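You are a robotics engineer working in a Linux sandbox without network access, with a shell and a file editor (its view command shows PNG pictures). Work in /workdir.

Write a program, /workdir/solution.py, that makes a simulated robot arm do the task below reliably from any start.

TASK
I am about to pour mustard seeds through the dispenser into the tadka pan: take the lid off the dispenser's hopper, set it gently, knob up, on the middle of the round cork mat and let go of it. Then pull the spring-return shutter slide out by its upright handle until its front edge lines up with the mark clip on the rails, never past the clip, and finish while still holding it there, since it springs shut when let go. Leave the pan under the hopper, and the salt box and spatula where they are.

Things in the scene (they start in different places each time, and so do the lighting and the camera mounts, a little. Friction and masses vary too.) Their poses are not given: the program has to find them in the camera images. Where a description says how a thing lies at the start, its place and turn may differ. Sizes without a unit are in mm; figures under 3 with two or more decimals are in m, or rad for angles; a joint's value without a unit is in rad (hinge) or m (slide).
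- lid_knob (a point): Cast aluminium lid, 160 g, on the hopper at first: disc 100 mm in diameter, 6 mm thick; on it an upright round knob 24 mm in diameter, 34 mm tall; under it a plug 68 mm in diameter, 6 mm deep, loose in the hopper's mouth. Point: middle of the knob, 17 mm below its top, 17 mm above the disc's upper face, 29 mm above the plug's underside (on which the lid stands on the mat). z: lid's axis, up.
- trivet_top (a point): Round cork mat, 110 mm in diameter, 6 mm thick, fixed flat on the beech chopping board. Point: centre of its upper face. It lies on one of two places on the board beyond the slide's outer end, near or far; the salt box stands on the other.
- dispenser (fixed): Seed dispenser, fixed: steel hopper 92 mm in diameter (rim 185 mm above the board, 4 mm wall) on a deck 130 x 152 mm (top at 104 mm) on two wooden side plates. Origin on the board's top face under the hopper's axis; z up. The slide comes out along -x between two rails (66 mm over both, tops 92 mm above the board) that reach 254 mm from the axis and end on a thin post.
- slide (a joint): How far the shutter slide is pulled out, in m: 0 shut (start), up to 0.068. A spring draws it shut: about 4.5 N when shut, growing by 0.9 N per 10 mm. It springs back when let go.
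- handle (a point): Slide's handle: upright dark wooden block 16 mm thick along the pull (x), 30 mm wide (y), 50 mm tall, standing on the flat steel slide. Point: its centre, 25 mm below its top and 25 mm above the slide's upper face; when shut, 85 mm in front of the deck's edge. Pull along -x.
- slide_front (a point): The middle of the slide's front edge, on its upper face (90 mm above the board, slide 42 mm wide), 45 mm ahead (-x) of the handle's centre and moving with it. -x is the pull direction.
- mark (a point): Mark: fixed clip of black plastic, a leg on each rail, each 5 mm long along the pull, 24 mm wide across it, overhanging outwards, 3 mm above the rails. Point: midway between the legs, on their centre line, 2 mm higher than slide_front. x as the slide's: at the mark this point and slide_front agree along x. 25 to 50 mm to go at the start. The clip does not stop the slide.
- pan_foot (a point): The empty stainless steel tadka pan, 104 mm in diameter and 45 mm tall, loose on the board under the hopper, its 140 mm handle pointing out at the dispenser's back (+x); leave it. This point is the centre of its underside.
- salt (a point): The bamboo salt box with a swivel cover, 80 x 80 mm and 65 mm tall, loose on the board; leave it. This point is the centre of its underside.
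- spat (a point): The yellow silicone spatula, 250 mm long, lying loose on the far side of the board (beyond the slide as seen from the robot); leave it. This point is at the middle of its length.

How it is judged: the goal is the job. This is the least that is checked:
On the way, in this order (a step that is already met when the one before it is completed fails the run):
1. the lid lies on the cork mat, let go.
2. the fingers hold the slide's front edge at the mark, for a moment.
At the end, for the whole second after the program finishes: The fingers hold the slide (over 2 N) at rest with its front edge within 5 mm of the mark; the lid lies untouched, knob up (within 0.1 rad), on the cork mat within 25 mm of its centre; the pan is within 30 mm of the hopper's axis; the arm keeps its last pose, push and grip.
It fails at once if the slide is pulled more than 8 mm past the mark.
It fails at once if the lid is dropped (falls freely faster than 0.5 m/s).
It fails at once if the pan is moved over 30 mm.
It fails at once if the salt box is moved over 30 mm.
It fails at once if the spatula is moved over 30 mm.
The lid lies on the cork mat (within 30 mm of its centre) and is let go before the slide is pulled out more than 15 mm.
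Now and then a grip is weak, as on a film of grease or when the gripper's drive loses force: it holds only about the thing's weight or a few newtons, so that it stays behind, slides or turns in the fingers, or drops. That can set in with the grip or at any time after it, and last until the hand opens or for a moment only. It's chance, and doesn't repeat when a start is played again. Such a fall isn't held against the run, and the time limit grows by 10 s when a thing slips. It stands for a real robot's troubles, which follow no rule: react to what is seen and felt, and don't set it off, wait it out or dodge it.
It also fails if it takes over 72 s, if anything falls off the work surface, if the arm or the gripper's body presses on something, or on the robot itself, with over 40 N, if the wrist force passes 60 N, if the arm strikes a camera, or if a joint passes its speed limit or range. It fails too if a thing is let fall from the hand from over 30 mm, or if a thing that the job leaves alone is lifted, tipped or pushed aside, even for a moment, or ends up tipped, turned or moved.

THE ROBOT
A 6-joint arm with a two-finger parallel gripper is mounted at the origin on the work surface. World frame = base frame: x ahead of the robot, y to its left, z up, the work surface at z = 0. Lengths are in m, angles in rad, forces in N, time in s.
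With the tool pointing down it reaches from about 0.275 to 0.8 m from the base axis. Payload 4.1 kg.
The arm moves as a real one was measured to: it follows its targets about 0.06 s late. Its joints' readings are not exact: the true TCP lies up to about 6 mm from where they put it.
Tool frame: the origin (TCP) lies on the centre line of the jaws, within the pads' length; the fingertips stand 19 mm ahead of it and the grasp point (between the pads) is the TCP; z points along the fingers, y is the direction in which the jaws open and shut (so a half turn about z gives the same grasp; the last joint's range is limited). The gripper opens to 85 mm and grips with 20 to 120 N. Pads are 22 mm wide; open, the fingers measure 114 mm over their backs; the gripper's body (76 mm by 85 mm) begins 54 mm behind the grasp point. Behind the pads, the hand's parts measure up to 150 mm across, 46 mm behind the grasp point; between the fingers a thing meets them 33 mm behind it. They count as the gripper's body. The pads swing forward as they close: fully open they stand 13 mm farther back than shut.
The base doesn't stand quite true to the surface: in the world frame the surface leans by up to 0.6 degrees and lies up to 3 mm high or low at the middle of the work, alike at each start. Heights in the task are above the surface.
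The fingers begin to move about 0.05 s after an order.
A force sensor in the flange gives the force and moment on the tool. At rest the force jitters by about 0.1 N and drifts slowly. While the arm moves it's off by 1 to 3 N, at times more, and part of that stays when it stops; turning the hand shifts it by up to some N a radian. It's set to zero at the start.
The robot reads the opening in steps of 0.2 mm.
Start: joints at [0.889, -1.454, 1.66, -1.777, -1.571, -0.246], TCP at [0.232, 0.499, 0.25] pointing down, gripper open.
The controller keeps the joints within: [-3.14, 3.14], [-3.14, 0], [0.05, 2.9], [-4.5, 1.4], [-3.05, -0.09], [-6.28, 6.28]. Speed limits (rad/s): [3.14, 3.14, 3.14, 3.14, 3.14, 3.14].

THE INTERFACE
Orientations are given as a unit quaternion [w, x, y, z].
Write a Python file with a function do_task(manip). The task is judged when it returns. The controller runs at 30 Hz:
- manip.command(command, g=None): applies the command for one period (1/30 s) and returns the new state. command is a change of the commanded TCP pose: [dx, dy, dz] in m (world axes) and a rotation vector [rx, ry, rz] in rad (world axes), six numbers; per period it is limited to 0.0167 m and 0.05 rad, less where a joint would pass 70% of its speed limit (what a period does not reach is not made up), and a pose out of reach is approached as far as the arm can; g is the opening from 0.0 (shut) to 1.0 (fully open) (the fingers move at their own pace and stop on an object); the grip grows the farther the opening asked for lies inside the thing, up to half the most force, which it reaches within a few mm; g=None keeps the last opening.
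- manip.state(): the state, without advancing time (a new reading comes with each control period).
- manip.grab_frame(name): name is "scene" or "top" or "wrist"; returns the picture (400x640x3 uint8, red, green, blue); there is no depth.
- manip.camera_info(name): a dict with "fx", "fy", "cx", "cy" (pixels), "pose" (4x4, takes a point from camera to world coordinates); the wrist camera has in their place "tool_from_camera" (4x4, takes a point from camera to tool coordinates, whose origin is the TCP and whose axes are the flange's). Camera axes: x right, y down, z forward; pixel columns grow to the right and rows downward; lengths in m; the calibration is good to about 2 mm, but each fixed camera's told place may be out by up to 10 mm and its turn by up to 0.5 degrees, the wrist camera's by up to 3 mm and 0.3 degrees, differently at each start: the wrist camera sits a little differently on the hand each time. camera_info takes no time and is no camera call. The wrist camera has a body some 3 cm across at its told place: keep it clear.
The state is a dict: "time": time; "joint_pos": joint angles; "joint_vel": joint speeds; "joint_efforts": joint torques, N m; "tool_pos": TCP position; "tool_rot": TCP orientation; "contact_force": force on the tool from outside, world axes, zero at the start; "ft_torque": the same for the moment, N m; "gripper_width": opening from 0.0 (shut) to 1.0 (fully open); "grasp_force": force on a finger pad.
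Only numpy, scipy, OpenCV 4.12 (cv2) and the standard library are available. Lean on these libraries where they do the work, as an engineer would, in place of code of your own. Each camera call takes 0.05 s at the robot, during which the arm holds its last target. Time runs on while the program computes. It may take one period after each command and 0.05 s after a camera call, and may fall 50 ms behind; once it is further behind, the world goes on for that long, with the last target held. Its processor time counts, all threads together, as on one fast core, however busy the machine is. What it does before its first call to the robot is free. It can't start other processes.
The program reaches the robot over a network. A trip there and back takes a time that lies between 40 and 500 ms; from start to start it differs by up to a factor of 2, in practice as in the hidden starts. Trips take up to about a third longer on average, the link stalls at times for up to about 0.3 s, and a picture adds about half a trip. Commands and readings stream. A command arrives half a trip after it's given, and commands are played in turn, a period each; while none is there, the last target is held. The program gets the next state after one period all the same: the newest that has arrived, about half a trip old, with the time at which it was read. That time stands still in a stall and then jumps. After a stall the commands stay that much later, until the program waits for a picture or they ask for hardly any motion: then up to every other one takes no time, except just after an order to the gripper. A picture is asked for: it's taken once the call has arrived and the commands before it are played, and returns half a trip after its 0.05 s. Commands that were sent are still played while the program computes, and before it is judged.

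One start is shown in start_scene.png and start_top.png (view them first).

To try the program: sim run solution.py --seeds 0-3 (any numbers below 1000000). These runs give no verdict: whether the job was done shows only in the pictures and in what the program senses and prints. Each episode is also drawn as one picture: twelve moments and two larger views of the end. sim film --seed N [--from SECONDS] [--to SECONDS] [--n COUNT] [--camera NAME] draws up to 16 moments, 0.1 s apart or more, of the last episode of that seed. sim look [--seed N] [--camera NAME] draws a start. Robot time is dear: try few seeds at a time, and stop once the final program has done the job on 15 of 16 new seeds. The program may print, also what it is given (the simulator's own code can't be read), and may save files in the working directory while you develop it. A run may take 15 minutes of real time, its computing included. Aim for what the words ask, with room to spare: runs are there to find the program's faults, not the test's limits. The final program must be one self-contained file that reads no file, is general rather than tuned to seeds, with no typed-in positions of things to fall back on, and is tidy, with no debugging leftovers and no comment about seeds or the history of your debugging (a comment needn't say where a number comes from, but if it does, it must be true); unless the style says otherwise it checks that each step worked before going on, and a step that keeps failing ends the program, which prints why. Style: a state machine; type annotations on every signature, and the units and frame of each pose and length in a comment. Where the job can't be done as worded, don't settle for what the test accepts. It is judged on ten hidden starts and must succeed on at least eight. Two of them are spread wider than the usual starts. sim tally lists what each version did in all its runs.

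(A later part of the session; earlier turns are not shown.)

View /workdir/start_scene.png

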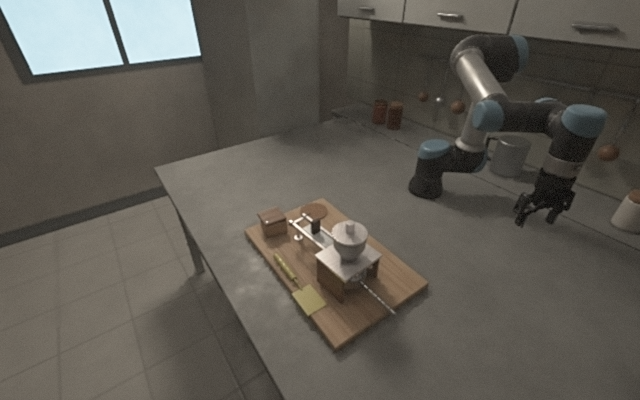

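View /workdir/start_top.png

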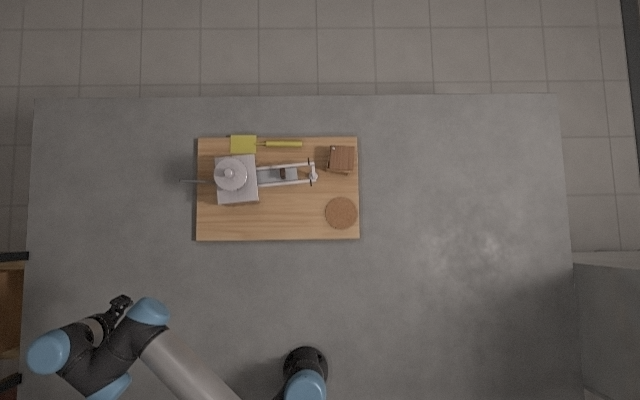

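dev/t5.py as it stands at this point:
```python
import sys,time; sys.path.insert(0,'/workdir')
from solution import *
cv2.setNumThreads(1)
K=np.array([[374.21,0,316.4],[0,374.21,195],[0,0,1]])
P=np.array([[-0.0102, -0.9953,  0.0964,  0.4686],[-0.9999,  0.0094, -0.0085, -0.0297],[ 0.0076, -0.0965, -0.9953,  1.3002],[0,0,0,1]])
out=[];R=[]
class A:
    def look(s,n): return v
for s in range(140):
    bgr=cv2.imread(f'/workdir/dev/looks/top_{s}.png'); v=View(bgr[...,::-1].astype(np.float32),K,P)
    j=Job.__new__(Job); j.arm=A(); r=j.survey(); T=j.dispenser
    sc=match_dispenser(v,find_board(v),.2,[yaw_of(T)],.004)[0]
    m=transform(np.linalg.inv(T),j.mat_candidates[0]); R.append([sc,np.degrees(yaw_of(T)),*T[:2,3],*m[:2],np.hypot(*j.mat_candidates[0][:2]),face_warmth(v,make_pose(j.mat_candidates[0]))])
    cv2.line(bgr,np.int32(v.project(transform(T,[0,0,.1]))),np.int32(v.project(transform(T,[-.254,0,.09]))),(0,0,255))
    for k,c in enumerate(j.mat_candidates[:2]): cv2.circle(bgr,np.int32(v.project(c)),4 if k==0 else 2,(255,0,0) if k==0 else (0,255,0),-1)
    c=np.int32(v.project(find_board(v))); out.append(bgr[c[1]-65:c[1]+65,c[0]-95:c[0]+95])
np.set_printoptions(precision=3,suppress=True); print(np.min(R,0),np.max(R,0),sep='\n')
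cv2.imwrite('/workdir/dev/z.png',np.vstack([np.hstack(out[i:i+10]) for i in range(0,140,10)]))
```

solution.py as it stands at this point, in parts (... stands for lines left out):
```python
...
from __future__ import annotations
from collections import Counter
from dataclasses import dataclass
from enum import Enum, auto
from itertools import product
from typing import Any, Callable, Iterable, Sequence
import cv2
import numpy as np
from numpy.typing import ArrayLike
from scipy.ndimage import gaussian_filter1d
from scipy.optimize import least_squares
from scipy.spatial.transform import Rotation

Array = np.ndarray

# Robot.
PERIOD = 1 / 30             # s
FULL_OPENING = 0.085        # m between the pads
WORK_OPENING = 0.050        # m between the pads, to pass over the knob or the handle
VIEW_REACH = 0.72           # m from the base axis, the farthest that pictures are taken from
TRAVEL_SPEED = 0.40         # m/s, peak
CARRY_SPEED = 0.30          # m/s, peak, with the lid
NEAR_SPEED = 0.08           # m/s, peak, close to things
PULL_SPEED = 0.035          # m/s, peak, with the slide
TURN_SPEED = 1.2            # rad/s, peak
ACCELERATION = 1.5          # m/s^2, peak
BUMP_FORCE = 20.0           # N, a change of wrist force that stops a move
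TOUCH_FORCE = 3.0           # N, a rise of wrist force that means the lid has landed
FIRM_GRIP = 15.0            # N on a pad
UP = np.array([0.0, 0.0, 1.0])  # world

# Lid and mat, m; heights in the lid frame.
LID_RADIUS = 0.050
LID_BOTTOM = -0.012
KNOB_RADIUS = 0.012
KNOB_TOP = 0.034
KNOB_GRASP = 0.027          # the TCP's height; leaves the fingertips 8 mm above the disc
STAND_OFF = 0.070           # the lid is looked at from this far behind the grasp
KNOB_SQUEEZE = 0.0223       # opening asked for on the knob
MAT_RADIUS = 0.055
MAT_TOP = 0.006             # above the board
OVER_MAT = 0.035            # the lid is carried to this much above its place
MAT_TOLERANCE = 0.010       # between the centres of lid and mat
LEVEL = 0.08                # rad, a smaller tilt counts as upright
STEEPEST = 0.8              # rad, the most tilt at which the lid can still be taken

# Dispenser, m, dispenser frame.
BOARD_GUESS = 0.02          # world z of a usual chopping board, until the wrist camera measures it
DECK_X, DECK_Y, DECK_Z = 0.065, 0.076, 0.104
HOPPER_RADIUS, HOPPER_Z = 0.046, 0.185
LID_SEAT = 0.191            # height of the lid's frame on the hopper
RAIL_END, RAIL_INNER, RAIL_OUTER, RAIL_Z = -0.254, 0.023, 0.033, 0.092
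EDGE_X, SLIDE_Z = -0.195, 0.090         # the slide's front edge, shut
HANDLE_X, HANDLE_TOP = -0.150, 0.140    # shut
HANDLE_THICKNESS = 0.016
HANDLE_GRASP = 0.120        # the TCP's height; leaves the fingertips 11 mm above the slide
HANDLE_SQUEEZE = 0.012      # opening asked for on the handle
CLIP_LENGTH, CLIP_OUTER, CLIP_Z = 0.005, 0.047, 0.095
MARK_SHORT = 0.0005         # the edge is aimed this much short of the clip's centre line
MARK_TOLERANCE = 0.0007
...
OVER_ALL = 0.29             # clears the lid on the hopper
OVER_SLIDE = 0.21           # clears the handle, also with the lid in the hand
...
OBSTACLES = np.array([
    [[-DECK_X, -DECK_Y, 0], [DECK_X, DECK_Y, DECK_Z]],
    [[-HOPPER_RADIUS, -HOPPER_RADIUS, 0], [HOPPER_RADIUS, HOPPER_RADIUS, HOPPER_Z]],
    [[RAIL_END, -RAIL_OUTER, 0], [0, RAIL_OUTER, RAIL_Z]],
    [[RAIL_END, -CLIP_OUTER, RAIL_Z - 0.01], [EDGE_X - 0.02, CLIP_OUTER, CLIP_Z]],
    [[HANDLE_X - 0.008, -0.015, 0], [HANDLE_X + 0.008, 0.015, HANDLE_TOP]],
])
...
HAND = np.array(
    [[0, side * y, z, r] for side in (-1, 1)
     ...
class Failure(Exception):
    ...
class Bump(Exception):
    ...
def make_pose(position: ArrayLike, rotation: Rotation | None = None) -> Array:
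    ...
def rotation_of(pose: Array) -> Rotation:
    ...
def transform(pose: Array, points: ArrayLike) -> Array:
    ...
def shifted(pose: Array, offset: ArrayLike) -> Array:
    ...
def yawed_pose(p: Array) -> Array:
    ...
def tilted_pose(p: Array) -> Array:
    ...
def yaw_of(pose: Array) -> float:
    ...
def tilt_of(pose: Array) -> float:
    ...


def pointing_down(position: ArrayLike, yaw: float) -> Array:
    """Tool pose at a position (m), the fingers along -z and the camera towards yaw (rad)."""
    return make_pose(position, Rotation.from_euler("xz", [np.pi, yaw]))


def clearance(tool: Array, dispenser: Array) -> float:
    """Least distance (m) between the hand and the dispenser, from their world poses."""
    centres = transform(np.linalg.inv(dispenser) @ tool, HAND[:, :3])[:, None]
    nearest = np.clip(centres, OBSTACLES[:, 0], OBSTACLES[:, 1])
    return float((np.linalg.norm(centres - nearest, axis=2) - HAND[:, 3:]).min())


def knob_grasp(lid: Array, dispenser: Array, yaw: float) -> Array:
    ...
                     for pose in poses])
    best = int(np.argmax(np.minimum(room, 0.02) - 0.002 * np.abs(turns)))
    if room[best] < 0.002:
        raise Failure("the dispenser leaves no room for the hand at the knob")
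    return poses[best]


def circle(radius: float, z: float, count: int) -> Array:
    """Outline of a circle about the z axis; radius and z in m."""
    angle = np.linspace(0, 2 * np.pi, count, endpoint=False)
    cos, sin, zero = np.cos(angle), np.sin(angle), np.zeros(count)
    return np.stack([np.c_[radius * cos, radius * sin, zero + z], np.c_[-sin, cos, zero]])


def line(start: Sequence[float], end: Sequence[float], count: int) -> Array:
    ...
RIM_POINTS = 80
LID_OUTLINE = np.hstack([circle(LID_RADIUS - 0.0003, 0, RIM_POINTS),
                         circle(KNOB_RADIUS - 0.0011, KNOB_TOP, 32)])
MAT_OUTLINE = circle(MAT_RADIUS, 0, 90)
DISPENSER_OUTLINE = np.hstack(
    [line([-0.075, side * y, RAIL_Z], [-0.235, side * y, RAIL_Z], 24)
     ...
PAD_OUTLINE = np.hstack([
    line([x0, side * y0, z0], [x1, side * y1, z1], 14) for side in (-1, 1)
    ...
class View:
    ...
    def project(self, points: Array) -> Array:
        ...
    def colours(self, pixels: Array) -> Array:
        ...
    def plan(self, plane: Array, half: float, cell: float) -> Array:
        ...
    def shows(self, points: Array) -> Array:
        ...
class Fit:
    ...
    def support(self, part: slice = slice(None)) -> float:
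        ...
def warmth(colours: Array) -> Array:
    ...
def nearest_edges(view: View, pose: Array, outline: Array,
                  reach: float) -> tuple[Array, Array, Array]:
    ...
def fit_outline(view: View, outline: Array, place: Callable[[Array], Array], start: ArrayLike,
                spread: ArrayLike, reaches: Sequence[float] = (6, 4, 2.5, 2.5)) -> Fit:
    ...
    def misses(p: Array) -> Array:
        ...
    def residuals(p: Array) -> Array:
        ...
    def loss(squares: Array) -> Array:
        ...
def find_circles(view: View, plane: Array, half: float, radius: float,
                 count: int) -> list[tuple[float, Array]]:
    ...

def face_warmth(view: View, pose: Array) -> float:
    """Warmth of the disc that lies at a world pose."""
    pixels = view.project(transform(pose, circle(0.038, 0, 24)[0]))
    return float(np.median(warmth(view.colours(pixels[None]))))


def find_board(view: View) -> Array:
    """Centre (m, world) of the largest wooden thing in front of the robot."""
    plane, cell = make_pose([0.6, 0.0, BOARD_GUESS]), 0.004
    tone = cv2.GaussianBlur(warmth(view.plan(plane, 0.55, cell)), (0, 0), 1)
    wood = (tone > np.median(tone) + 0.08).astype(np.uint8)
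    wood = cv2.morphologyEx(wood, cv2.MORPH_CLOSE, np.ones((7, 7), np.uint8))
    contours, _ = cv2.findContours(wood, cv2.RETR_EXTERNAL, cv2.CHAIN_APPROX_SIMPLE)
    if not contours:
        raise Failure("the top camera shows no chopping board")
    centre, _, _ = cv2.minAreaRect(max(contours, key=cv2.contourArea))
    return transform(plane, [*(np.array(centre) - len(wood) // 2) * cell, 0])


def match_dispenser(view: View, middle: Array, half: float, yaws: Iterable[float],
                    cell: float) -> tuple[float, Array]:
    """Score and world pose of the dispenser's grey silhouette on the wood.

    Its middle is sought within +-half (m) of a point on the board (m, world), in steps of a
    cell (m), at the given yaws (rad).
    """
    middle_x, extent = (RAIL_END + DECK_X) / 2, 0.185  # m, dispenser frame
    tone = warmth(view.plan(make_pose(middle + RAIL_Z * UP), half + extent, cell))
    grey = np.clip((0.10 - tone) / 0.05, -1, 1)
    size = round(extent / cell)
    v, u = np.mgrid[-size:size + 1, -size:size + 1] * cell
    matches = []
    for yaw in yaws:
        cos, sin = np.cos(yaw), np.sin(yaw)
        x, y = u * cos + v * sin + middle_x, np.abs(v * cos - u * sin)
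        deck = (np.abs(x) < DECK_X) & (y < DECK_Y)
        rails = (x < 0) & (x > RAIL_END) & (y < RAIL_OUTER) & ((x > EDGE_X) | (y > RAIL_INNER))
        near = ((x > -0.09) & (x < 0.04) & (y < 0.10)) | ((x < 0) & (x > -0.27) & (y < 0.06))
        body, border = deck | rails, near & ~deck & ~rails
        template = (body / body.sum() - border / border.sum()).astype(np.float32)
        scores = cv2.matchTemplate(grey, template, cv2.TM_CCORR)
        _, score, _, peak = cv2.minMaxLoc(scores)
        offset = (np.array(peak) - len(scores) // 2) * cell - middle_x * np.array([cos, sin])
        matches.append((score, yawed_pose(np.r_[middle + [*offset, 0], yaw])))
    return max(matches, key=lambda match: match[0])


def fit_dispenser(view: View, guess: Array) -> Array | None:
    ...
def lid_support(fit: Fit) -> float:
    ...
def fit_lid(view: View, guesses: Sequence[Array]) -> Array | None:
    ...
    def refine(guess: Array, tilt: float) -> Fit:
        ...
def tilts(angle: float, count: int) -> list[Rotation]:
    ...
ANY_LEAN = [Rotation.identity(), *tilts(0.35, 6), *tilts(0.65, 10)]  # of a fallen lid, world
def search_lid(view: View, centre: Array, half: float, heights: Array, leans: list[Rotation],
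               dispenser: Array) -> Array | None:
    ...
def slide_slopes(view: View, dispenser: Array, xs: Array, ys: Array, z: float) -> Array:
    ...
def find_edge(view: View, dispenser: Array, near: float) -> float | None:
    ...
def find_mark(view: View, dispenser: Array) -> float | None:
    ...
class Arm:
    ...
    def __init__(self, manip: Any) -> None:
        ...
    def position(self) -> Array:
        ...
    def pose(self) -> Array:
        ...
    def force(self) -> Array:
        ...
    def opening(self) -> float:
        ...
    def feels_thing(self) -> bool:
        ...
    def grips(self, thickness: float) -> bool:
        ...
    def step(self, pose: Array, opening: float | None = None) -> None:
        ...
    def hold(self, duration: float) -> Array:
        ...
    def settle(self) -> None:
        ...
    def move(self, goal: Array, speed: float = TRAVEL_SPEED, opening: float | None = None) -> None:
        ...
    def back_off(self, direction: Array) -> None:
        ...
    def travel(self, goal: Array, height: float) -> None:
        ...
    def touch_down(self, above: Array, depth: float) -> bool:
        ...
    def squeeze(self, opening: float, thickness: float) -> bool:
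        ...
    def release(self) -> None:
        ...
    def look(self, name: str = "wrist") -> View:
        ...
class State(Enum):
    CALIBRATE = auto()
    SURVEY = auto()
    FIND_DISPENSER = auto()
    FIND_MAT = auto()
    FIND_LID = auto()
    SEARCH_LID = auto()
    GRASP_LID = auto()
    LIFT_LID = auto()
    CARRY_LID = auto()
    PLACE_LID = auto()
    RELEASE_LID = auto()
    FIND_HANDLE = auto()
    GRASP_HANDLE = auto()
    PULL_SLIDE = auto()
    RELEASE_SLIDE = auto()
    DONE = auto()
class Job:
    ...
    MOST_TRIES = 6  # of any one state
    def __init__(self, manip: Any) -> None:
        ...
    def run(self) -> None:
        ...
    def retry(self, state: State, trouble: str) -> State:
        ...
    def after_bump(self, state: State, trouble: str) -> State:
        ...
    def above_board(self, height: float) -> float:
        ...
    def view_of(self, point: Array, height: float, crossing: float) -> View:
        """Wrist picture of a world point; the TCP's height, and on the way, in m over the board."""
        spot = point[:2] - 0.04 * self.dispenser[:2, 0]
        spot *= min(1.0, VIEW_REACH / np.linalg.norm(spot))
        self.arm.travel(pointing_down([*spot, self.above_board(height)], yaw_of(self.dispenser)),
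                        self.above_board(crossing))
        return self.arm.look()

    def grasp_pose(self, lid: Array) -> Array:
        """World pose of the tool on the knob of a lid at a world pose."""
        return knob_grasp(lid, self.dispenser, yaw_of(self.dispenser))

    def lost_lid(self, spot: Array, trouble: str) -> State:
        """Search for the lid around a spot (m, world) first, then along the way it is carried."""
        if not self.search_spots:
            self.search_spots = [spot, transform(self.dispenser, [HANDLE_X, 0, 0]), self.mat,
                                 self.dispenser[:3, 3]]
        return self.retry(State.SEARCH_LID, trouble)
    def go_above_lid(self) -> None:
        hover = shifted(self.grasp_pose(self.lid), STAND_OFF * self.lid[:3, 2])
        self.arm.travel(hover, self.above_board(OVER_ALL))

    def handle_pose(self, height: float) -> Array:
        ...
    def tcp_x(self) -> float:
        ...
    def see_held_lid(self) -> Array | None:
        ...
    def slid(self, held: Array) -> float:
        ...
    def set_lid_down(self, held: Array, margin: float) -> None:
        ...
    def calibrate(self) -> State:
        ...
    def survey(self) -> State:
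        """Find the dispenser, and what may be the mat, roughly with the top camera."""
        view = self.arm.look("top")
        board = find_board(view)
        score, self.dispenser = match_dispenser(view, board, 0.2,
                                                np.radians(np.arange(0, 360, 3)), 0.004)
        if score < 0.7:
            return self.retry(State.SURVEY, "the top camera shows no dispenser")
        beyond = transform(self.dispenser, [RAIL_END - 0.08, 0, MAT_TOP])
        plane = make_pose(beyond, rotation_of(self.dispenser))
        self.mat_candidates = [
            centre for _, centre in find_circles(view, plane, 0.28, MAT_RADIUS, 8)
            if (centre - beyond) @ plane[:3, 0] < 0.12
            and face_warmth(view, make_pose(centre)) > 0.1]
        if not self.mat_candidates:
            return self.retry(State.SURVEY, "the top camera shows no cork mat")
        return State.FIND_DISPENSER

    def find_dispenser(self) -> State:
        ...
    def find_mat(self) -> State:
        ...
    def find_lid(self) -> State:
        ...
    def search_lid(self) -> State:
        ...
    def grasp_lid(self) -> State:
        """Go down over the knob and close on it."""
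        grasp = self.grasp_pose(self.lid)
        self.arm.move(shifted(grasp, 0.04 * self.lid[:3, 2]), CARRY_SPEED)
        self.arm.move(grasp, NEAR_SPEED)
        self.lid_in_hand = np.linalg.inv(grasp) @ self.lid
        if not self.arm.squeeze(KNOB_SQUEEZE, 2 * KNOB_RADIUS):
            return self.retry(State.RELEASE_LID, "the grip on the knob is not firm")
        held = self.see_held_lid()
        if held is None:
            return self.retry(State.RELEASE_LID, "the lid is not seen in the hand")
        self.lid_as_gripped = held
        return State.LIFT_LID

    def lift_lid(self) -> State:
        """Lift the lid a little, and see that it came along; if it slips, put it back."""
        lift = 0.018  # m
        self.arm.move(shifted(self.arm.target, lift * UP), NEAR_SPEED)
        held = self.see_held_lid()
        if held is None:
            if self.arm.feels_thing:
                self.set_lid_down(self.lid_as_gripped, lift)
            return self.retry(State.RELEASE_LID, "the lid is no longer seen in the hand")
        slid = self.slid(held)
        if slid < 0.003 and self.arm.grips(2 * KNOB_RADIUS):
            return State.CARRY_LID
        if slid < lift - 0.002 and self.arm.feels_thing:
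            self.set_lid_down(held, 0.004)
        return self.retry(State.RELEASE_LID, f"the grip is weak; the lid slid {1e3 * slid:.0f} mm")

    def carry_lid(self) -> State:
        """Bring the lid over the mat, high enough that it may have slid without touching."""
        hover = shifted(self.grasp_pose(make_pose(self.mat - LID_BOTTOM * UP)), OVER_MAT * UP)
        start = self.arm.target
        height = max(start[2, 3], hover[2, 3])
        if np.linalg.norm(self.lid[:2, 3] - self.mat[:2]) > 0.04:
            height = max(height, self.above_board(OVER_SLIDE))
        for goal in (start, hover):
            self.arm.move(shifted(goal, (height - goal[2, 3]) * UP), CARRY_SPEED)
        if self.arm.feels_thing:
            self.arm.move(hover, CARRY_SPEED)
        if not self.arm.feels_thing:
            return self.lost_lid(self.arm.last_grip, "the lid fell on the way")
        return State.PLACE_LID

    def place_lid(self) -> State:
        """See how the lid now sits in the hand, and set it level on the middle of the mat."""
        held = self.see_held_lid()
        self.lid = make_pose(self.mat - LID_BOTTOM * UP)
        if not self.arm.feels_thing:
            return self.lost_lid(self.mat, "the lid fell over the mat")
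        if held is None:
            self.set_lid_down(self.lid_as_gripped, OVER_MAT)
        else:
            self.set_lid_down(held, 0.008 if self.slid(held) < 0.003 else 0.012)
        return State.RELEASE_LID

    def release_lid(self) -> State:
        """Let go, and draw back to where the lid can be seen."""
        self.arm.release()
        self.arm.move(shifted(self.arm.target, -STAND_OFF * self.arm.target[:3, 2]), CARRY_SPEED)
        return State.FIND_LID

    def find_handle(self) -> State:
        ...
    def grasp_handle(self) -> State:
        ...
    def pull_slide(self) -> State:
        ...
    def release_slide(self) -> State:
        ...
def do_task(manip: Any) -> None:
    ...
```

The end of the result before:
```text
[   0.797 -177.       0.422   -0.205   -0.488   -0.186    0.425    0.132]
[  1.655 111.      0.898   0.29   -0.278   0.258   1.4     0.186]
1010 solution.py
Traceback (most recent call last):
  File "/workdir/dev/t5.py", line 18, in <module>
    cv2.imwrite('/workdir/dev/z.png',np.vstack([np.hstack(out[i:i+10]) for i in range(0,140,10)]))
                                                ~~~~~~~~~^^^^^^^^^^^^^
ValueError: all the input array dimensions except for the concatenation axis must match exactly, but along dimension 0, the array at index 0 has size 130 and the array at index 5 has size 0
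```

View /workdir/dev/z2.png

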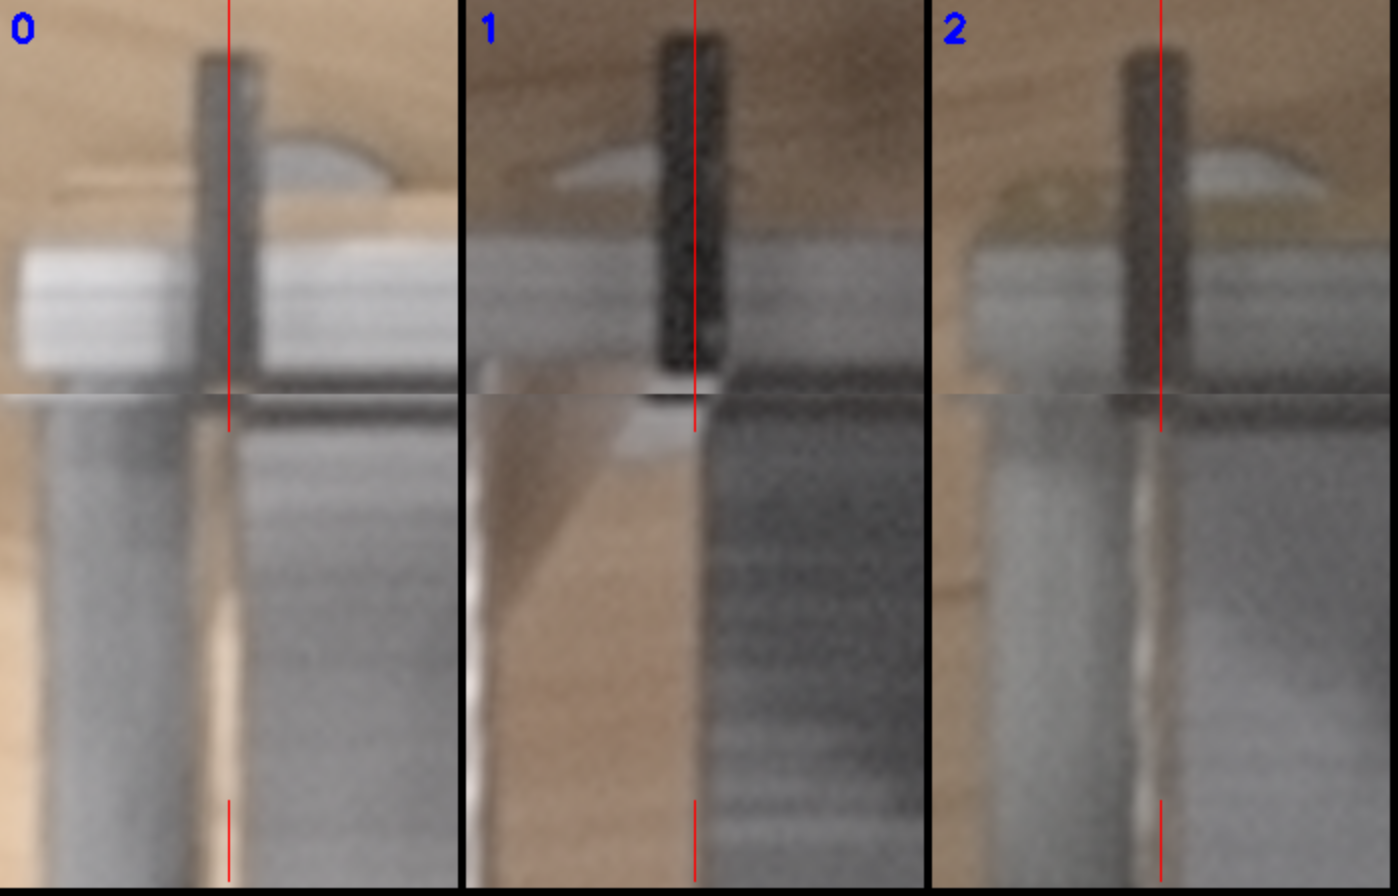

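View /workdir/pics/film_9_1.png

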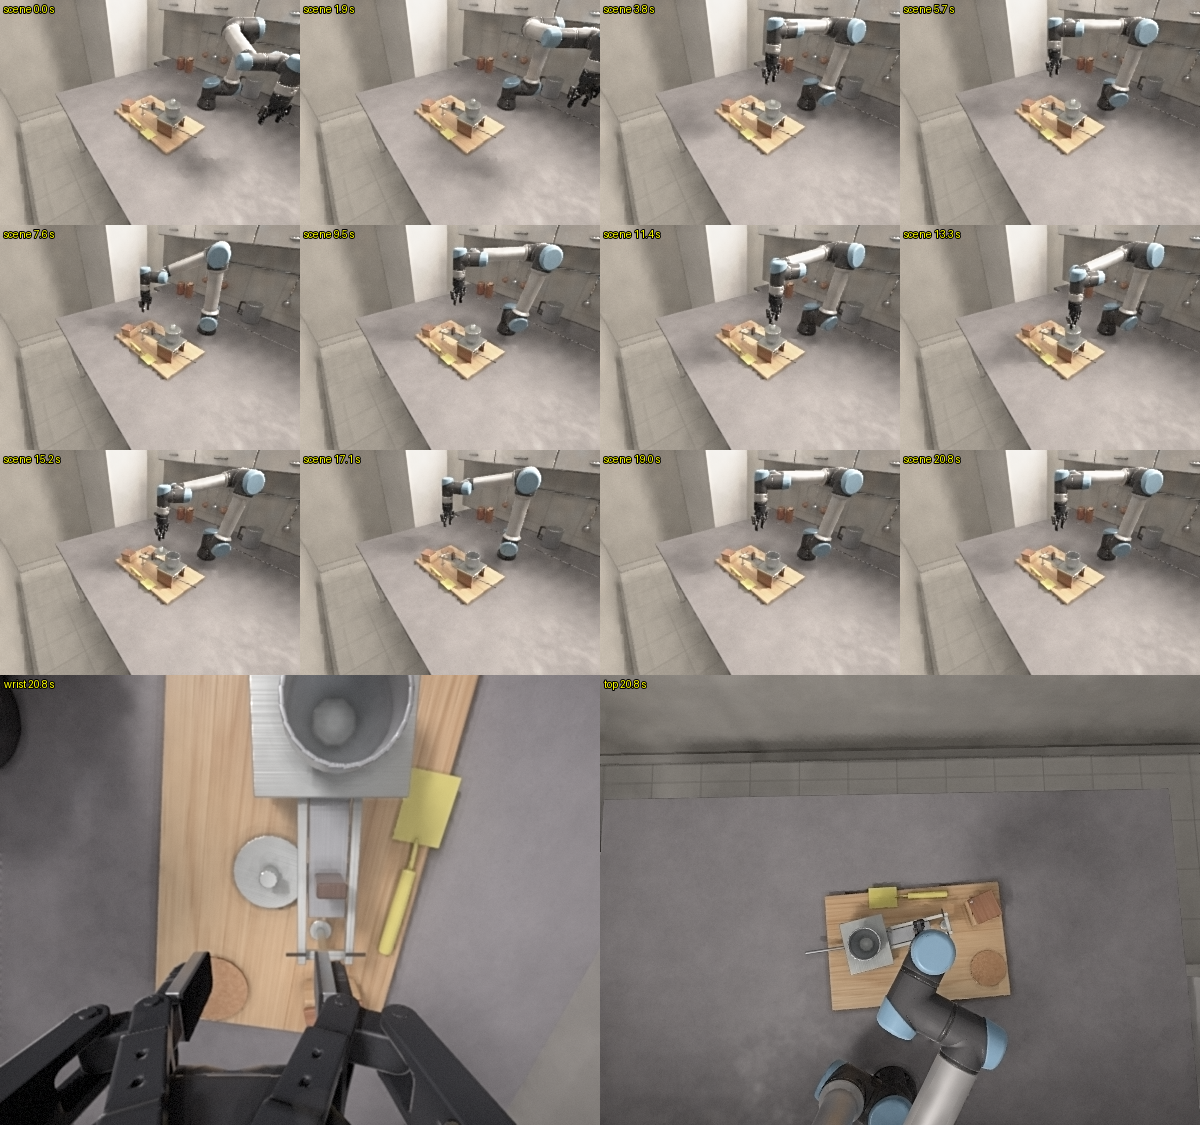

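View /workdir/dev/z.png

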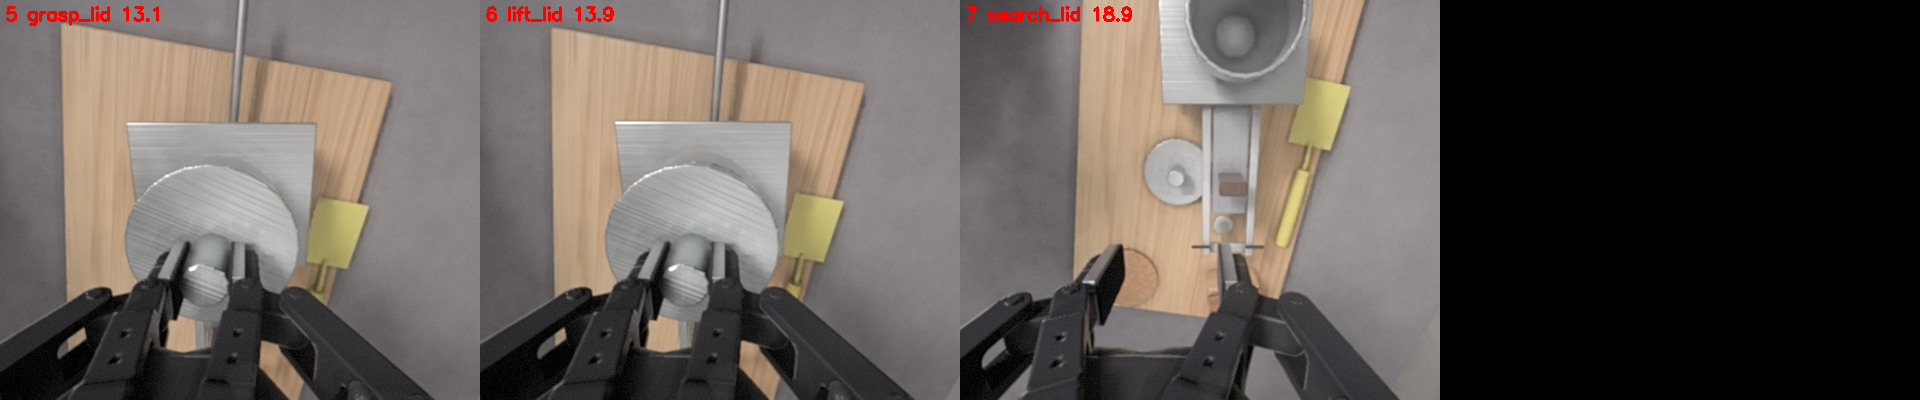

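```bash
cd /workdir; python3 - <<'E'
s=open('dev/t5.py').read()
s=s.replace("    c=np.int32(v.project(find_board(v))); out.append(bgr[c[1]-65:c[1]+65,c[0]-95:c[0]+95])","    c=np.int32(v.project(find_board(v))); out.append(cv2.getRectSubPix(bgr,(190,130),(float(c[0]),float(c[1]))))\n    if not 60<R[-1][1]<120 or R[-1][2]>.75: print(s,np.round(R[-1],2)); bad.append(bgr)")
s=s.replace("out=[];","out=[];bad=[];")+"\nif bad: cv2.imwrite('/workdir/dev/z2.png',np.hstack(bad[:3]))"
open('dev/t5.py','w').write(s)
E
python3 dev/t5.py; grep -c '^$' solution.py; grep -n 'def \|^class' solution.py | awk -F: '{print $2}' | sort | uniq -d
```

View /workdir/dev/z2.png

```text
8 [ 0.89 72.    0.87  0.29 -0.44  0.19  0.56  0.16]
106 [ 8.00e-01 -1.77e+02  8.50e-01  8.00e-02 -4.90e-01 -1.00e-02  1.34e+00
  1.60e-01]
135 [ 8.00e-01 -1.77e+02  9.00e-01 -2.00e-01 -4.20e-01  2.60e-01  1.40e+00
  1.30e-01]
[   0.797 -177.       0.422   -0.205   -0.488   -0.186    0.425    0.132]
[  1.655 111.      0.898   0.29   -0.278   0.258   1.4     0.186]
155
    def __init__(self, manip
```

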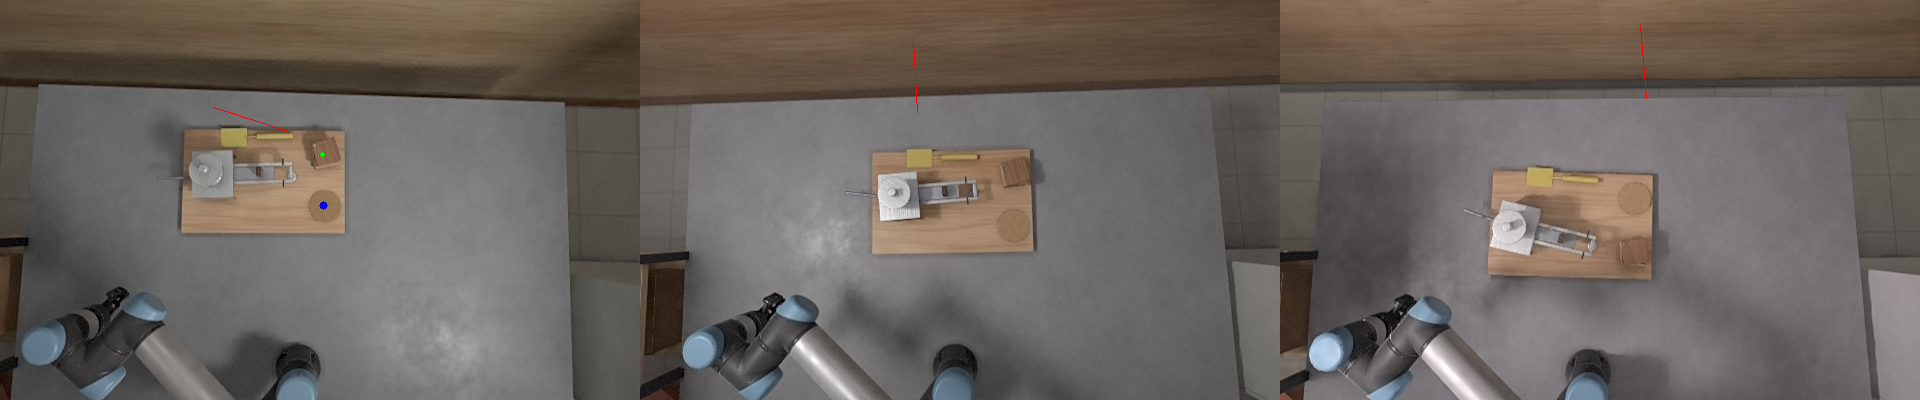

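```bash
cd /workdir; python3 - <<'E'
exec(open('/workdir/dev/ed.py').read())
between('def find_board(','def match_dispenser(','''def find_board(view: View) -> Array:
    """Centre (m, world) of the largest wooden thing within the arm's reach, in front of it."""
    cell = 0.004
    tone = cv2.GaussianBlur(warmth(view.plan(make_pose(BOARD_GUESS * UP), REACH, cell)), (0, 0), 1)
    y, x = (np.indices(tone.shape) - len(tone) // 2) * cell
    in_reach = (x > 0.1) & (np.hypot(x, y) < REACH)
    wood = (in_reach & (tone > np.median(tone[in_reach]) + 0.08)).astype(np.uint8)
    wood = cv2.morphologyEx(wood, cv2.MORPH_CLOSE, np.ones((7, 7), np.uint8))
    contours, _ = cv2.findContours(wood, cv2.RETR_EXTERNAL, cv2.CHAIN_APPROX_SIMPLE)
    if not contours:
        raise Failure("the top camera shows no chopping board")
    centre, _, _ = cv2.minAreaRect(max(contours, key=cv2.contourArea))
    return np.array([*(np.array(centre) - len(wood) // 2) * cell, BOARD_GUESS])


''')
rep('''VIEW_REACH = 0.72 ''','''REACH = 0.80                # m from the base axis
VIEW_REACH = 0.72 ''')
rep('''            if (centre - beyond) @ plane[:3, 0] < 0.12
''','''            if (centre - beyond) @ plane[:3, 0] < 0.12 and np.hypot(*centre[:2]) < REACH + 0.05
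''')
between('def clearance(','def circle(','''def backed_off(tool: Array, distance: float) -> Array:
    """A tool pose (world) drawn back along its fingers by a distance (m)."""
    return shifted(tool, -distance * tool[:3, 2])


def clearance(poses: Sequence[Array], spheres: Array, dispenser: Array) -> float:
    """Least distance (m) from the dispenser of a thing made of spheres, at any of its world poses."""
    to_dispenser = np.linalg.inv(dispenser)
    centres = np.vstack([transform(to_dispenser @ pose, spheres[:, :3]) for pose in poses])[:, None]
    nearest = np.clip(centres, OBSTACLES[:, 0], OBSTACLES[:, 1])
    distances = np.linalg.norm(centres - nearest, axis=2).min(axis=1)
    return float((distances - np.tile(spheres[:, 3], len(poses))).min())


def knob_grasp(lid: Array, dispenser: Array, leans: Sequence[float]) -> Array:
    """World pose of the tool on the knob of a lid at a world pose.

    The hand is kept clear of the dispenser on its way in and out; as far as that allows, it
    leans least about the jaws' axis (leans, rad) and heads along the dispenser's x.
    """
    options = []
    for lean, turn in product(leans, np.radians(np.arange(-180, 180, 15))):
        grasp = (lid @ pointing_down(KNOB_GRASP * UP, yaw_of(dispenser) - yaw_of(lid) + turn)
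                 @ tilted_pose(np.array([0, 0, 0, 0, lean])))
        hover = backed_off(grasp, STAND_OFF)
        way = [grasp, backed_off(grasp, STAND_OFF / 2), hover, shifted(grasp, LIFT * UP),
               shifted(hover, 0.05 * UP), shifted(hover, 0.1 * UP)]
        room = clearance(way, HAND, dispenser)
        if room > 0.002 and tilt_of(grasp) > np.pi - STEEPEST:
            options.append((min(room, 0.015) - 0.001 * abs(turn) - 0.012 * abs(lean), grasp))
    if not options:
        raise Failure("the dispenser leaves no room for the hand at the knob")
    return max(options, key=lambda option: option[0])[1]


def side_step(lid: Array, tool: Array, dispenser: Array) -> Array:
    """Shortest level move (m, world) after which lid and tool (world poses) can rise freely."""
    rim = np.c_[circle(LID_RADIUS - 0.003, -0.003, 24)[0], np.full(24, 0.003)]  # spheres, lid frame
    steps = [np.zeros(3)] + [step for radius in np.arange(0.01, 0.081, 0.01)
                             for step in circle(radius, 0, 12)[0]]
    for step in steps:
        way = [step + rise * UP for rise in np.arange(0, 0.19, 0.01)]
        if all(clearance([shifted(pose, offset) for offset in way], spheres, dispenser) > 0.006
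               for pose, spheres in ((lid, rim), (tool, HAND))):
            return step
    return steps[0]


''')
rep('''STAND_OFF = 0.070 ''','''LIFT = 0.018                # the lid is first lifted this much, to see that it comes along
STAND_OFF = 0.070 ''')
rep('''        lift = 0.018  # m
        self.arm.move(shifted(self.arm.target, lift * UP)''','''        self.arm.move(shifted(self.arm.target, LIFT * UP)''')
rep('self.lid_as_gripped, lift)','self.lid_as_gripped, LIFT)')
rep('slid < lift - 0.002','slid < LIFT - 0.002')
rep('''STEEPEST = 0.8              # rad, the most tilt at which the lid can still be taken
''','''STEEPEST = 0.8              # rad, the most tilt of a lid that is taken, and of the hand
HAND_LEANS = (0.0, -0.3, 0.3, -0.55, 0.55)  # rad, of the hand on the knob, about the jaws' axis
''')
rep('''    def grasp_pose(self, lid: Array) -> Array:
        """World pose of the tool on the knob of a lid at a world pose."""
        return knob_grasp(lid, self.dispenser, yaw_of(self.dispenser))

''','')
rep('''        hover = shifted(self.grasp_pose(self.lid), STAND_OFF * self.lid[:3, 2])
        self.arm.travel(hover, self.above_board(OVER_ALL))
''','''        """Bring the hand to where it can see the lid closely, in line with its grasp."""
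        hover = backed_off(knob_grasp(self.lid, self.dispenser, HAND_LEANS), STAND_OFF)
        self.arm.travel(hover, self.above_board(OVER_ALL))
''')
rep('''        grasp = self.grasp_pose(self.lid)
        self.arm.move(shifted(grasp, 0.04 * self.lid[:3, 2]), CARRY_SPEED)
        self.arm.move(grasp, NEAR_SPEED)
''','''        grasp = knob_grasp(self.lid, self.dispenser, HAND_LEANS)
        if (rotation_of(grasp) * rotation_of(self.arm.target).inv()).magnitude() > 0.6:
            self.go_above_lid()
        self.arm.move(backed_off(grasp, 0.04), CARRY_SPEED)
        self.arm.move(grasp, NEAR_SPEED)
''')
between('    def carry_lid(','    def place_lid(','''    def carry_lid(self) -> State:
        """Bring the lid over the mat, high enough that it may have slid without touching."""
        lean = np.arcsin(self.lid_in_hand[0, 2])  # rad, of the hand on the knob
        grasp = knob_grasp(make_pose(self.mat - LID_BOTTOM * UP), self.dispenser, [lean])
        hover = shifted(grasp, OVER_MAT * UP)
        step = side_step(self.arm.target @ self.lid_in_hand, self.arm.target, self.dispenser)
        self.arm.move(shifted(self.arm.target, step), NEAR_SPEED)
        start = self.arm.target
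        height = max(start[2, 3], hover[2, 3])
        if np.linalg.norm(self.lid[:2, 3] - self.mat[:2]) > 0.04:
            height = max(height, self.above_board(OVER_SLIDE))
        for goal in (start, hover):
            self.arm.move(shifted(goal, (height - goal[2, 3]) * UP), CARRY_SPEED)
        if self.arm.feels_thing:
            self.arm.move(hover, CARRY_SPEED)
        if not self.arm.feels_thing:
            return self.lost_lid(self.arm.last_grip, "the lid fell on the way")
        return State.PLACE_LID

''')
rep('''self.arm.move(shifted(self.arm.target, -STAND_OFF * self.arm.target[:3, 2]), CARRY_SPEED)''','''self.arm.move(backed_off(self.arm.target, STAND_OFF), CARRY_SPEED)''')
save()
E
python3 dev/t5.py
cat > dev/t6.py <<'E'
import sys,time; sys.path.insert(0,'/workdir')
from solution import *
np.set_printoptions(precision=3,suppress=True)
D=yawed_pose(np.array([.5,.1,.02,1.6]))
for p in ([0,0,.191],[-.15,.07,.012],[-.15,.05,.012],[-.15,-.09,.012],[-.10,.07,.012],[-.31,0,.018],[-.30,.05,.018],[-.21,0,.104],[-.1,0,.106],[-.12,.13,.012],[0,.13,.012]):
    lid=make_pose(transform(D,p)); t=time.time()
    try: g=knob_grasp(lid,D,HAND_LEANS)
    except Failure as e: print(p,e); continue
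    t1=time.time()-t; h=np.linalg.inv(g)@lid; lean=np.arcsin(h[0,2]); g2=knob_grasp(lid,D,[lean]); t=time.time()
    print(p,round(np.degrees(yaw_of(g)-1.6)),round(lean,2),np.allclose(g,g2),round(clearance([g],HAND,D),3),side_step(shifted(lid,LIFT*UP),shifted(g,LIFT*UP),D)@D[:3,:3],round(t1,2),round(time.time()-t,3))
E
python3 dev/t6.py
```

View /workdir/dev/z.png

```text
[ 1.016 69.     0.422 -0.073 -0.392 -0.188  0.425  0.131]
[  1.662 111.      0.713   0.287  -0.278   0.208   0.749   0.186]
[0, 0, 0.191] 0 -0.0 True 0.016 [0. 0. 0.] 0.01 0.001
[-0.15, 0.07, 0.012] -270 -0.55 True 0.016 [0.001 0.02  0.   ] 0.01 0.006
[-0.15, 0.05, 0.012] -270 -0.55 True 0.002 [0.001 0.04  0.   ] 0.01 0.013
[-0.15, -0.09, 0.012] -90 -0.0 True 0.013 [0. 0. 0.] 0.01 0.001
[-0.1, 0.07, 0.012] the dispenser leaves no room for the hand at the knob
[-0.31, 0, 0.018] 0 -0.0 True 0.022 [0. 0. 0.] 0.01 0.001
[-0.3, 0.05, 0.018] -15 0.0 True 0.015 [-0.009  0.005  0.   ] 0.01 0.003
[-0.21, 0, 0.104] 0 -0.0 True 0.019 [-0.005  0.009  0.   ] 0.01 0.003
[-0.1, 0, 0.106] 0 -0.0 True 0.019 [-0.03   0.001  0.   ] 0.01 0.01
[-0.12, 0.13, 0.012] 0 -0.0 True 0.022 [0. 0. 0.] 0.01 0.001
[0, 0.13, 0.012] -270 -0.0 True 0.013 [0.009 0.005 0.   ] 0.01 0.002
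```

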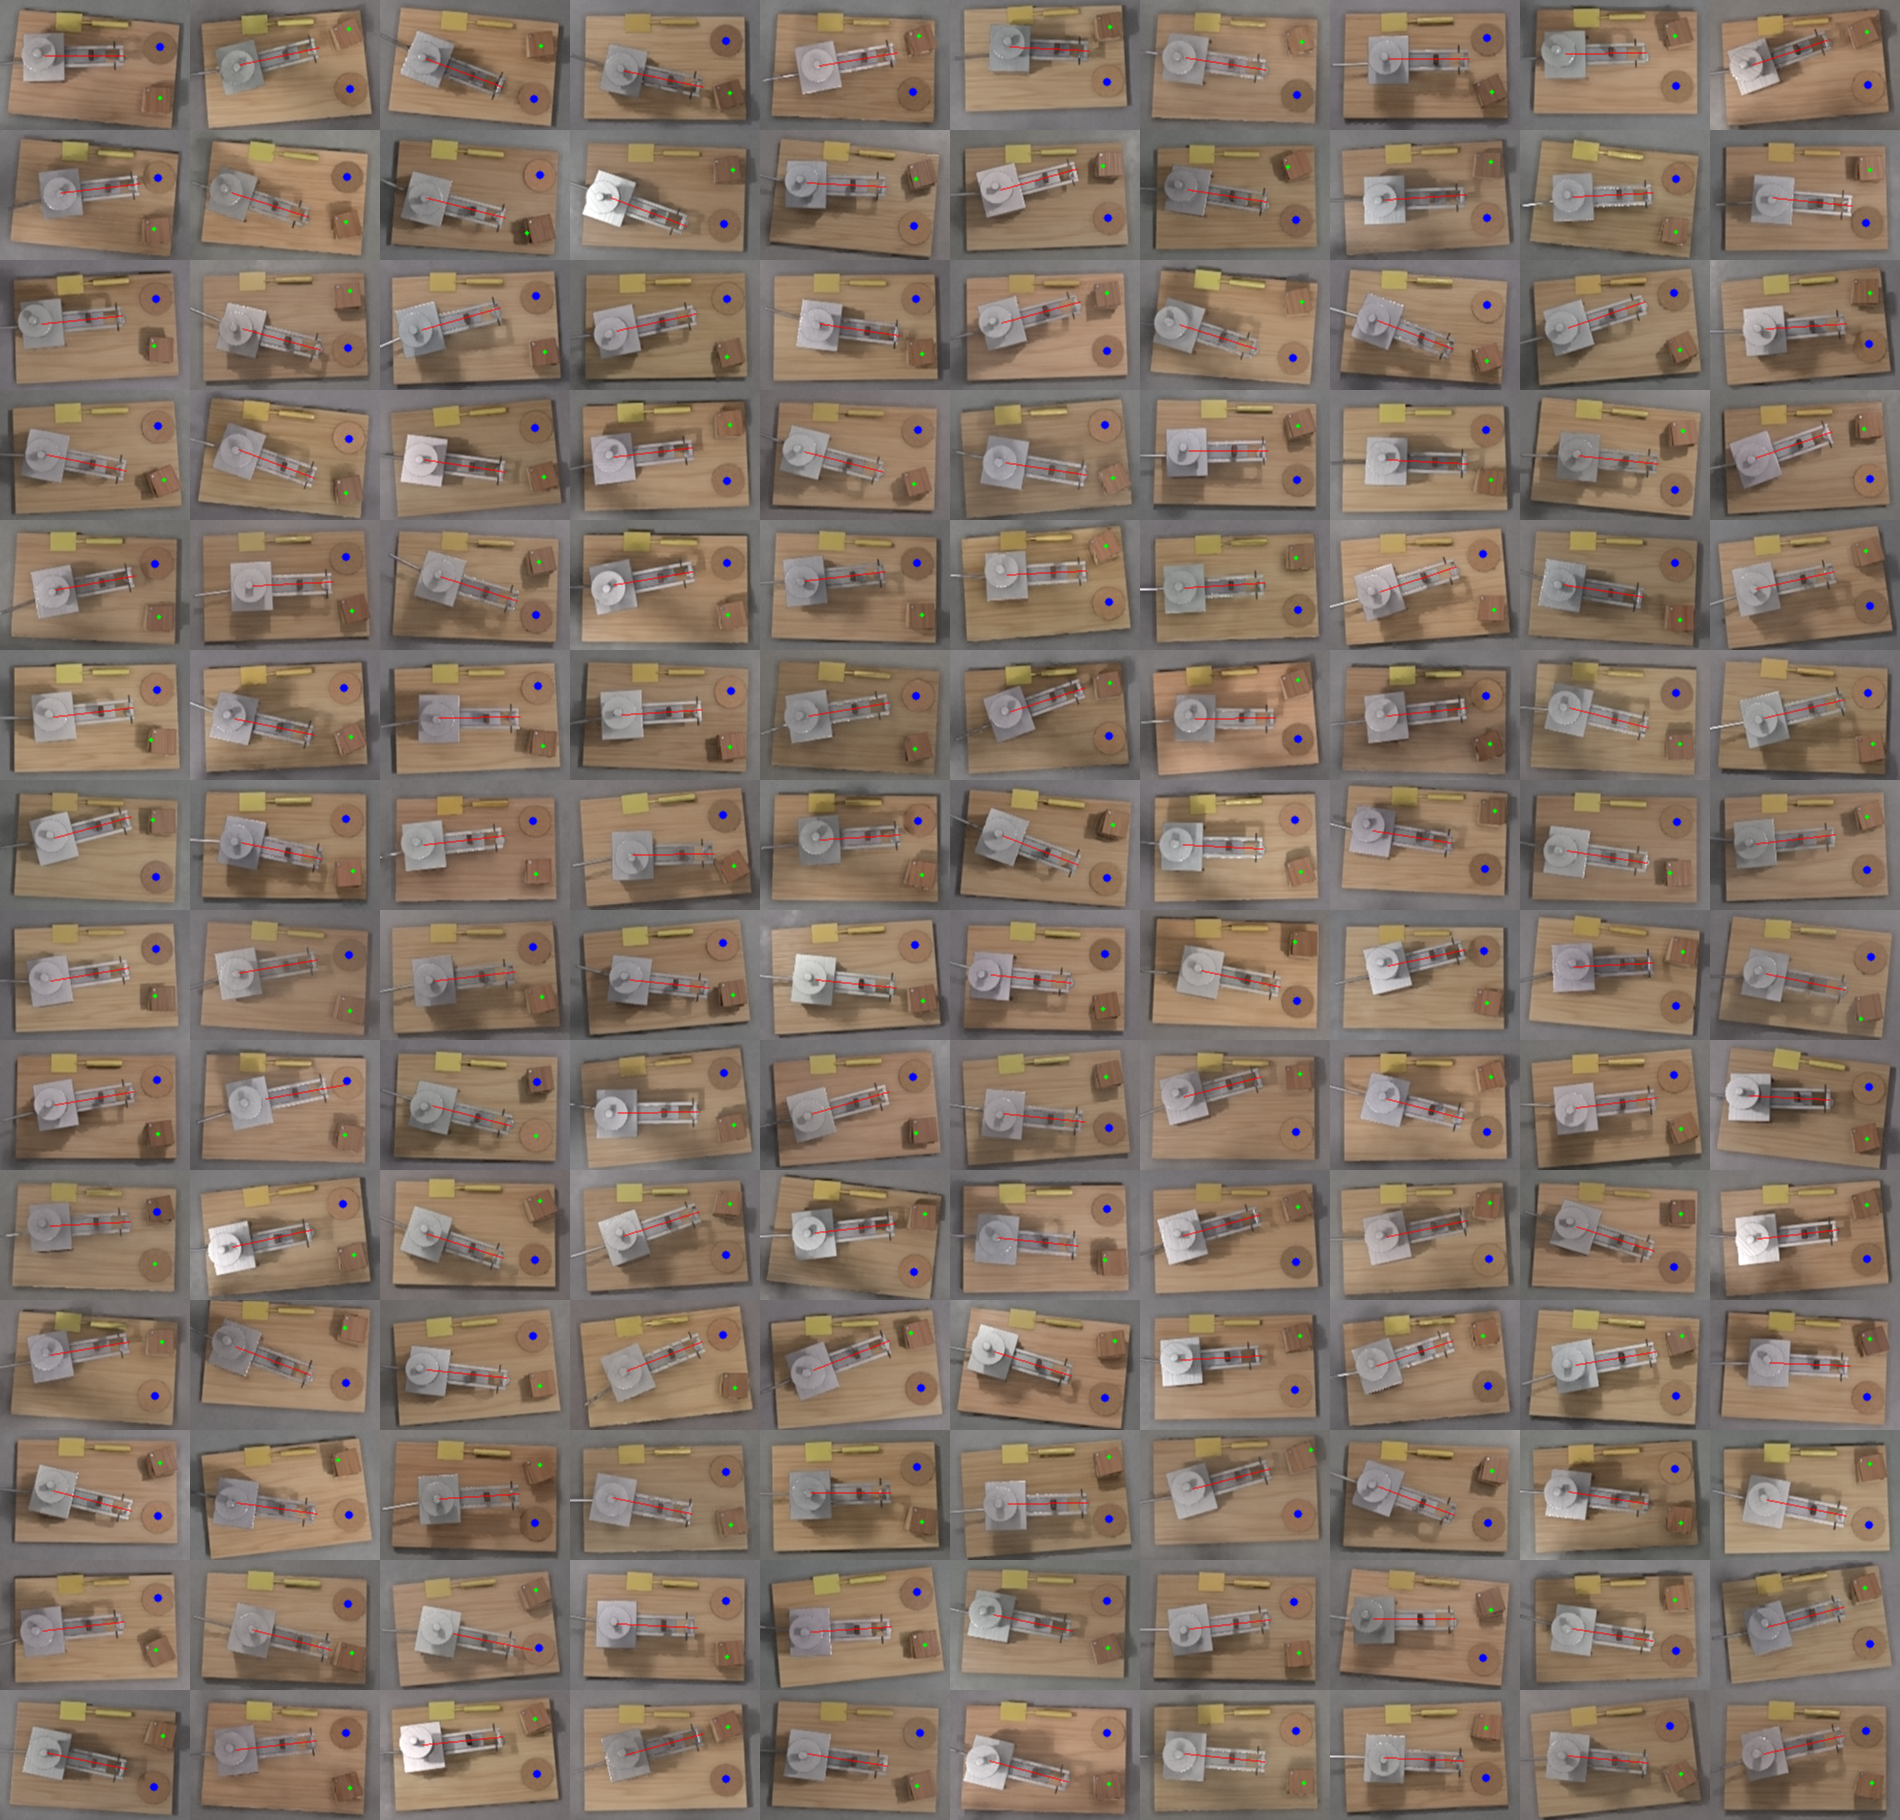

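```bash
cd /workdir; cat > dev/t7.py <<'E'
import sys,time; sys.path.insert(0,'/workdir')
from solution import *
K=np.array([[374.21,0,316.4],[0,374.21,195],[0,0,1]])
P=np.array([[-0.0102, -0.9953,  0.0964,  0.4686],[-0.9999,  0.0094, -0.0085, -0.0297],[ 0.0076, -0.0965, -0.9953,  1.3002],[0,0,0,1]])
out=[]
for s in (81,122,82,90):
    bgr=cv2.imread(f'/workdir/dev/looks/top_{s}.png'); v=View(bgr[...,::-1].astype(np.float32),K,P)
    c=v.project(find_board(v)); im=cv2.getRectSubPix(bgr,(190,130),(float(c[0]),float(c[1]))); w=warmth(im[...,::-1].astype(float))
    print(s,np.percentile(w,[5,25,50,75,95]).round(3))
    out.append(np.hstack([im,cv2.applyColorMap(np.uint8(np.clip(w/.25,0,1)*255),cv2.COLORMAP_JET)]))
cv2.imwrite('/workdir/dev/z.png',cv2.resize(np.vstack([np.hstack(out[:2]),np.hstack(out[2:])]),None,fx=2.5,fy=2.5,interpolation=cv2.INTER_CUBIC))
E
python3 dev/t7.py
```

View /workdir/dev/z.png

```text
81 [0.    0.008 0.102 0.129 0.154]
122 [0.006 0.011 0.092 0.124 0.153]
82 [0.002 0.005 0.106 0.134 0.161]
90 [0.01  0.018 0.096 0.122 0.16 ]
```

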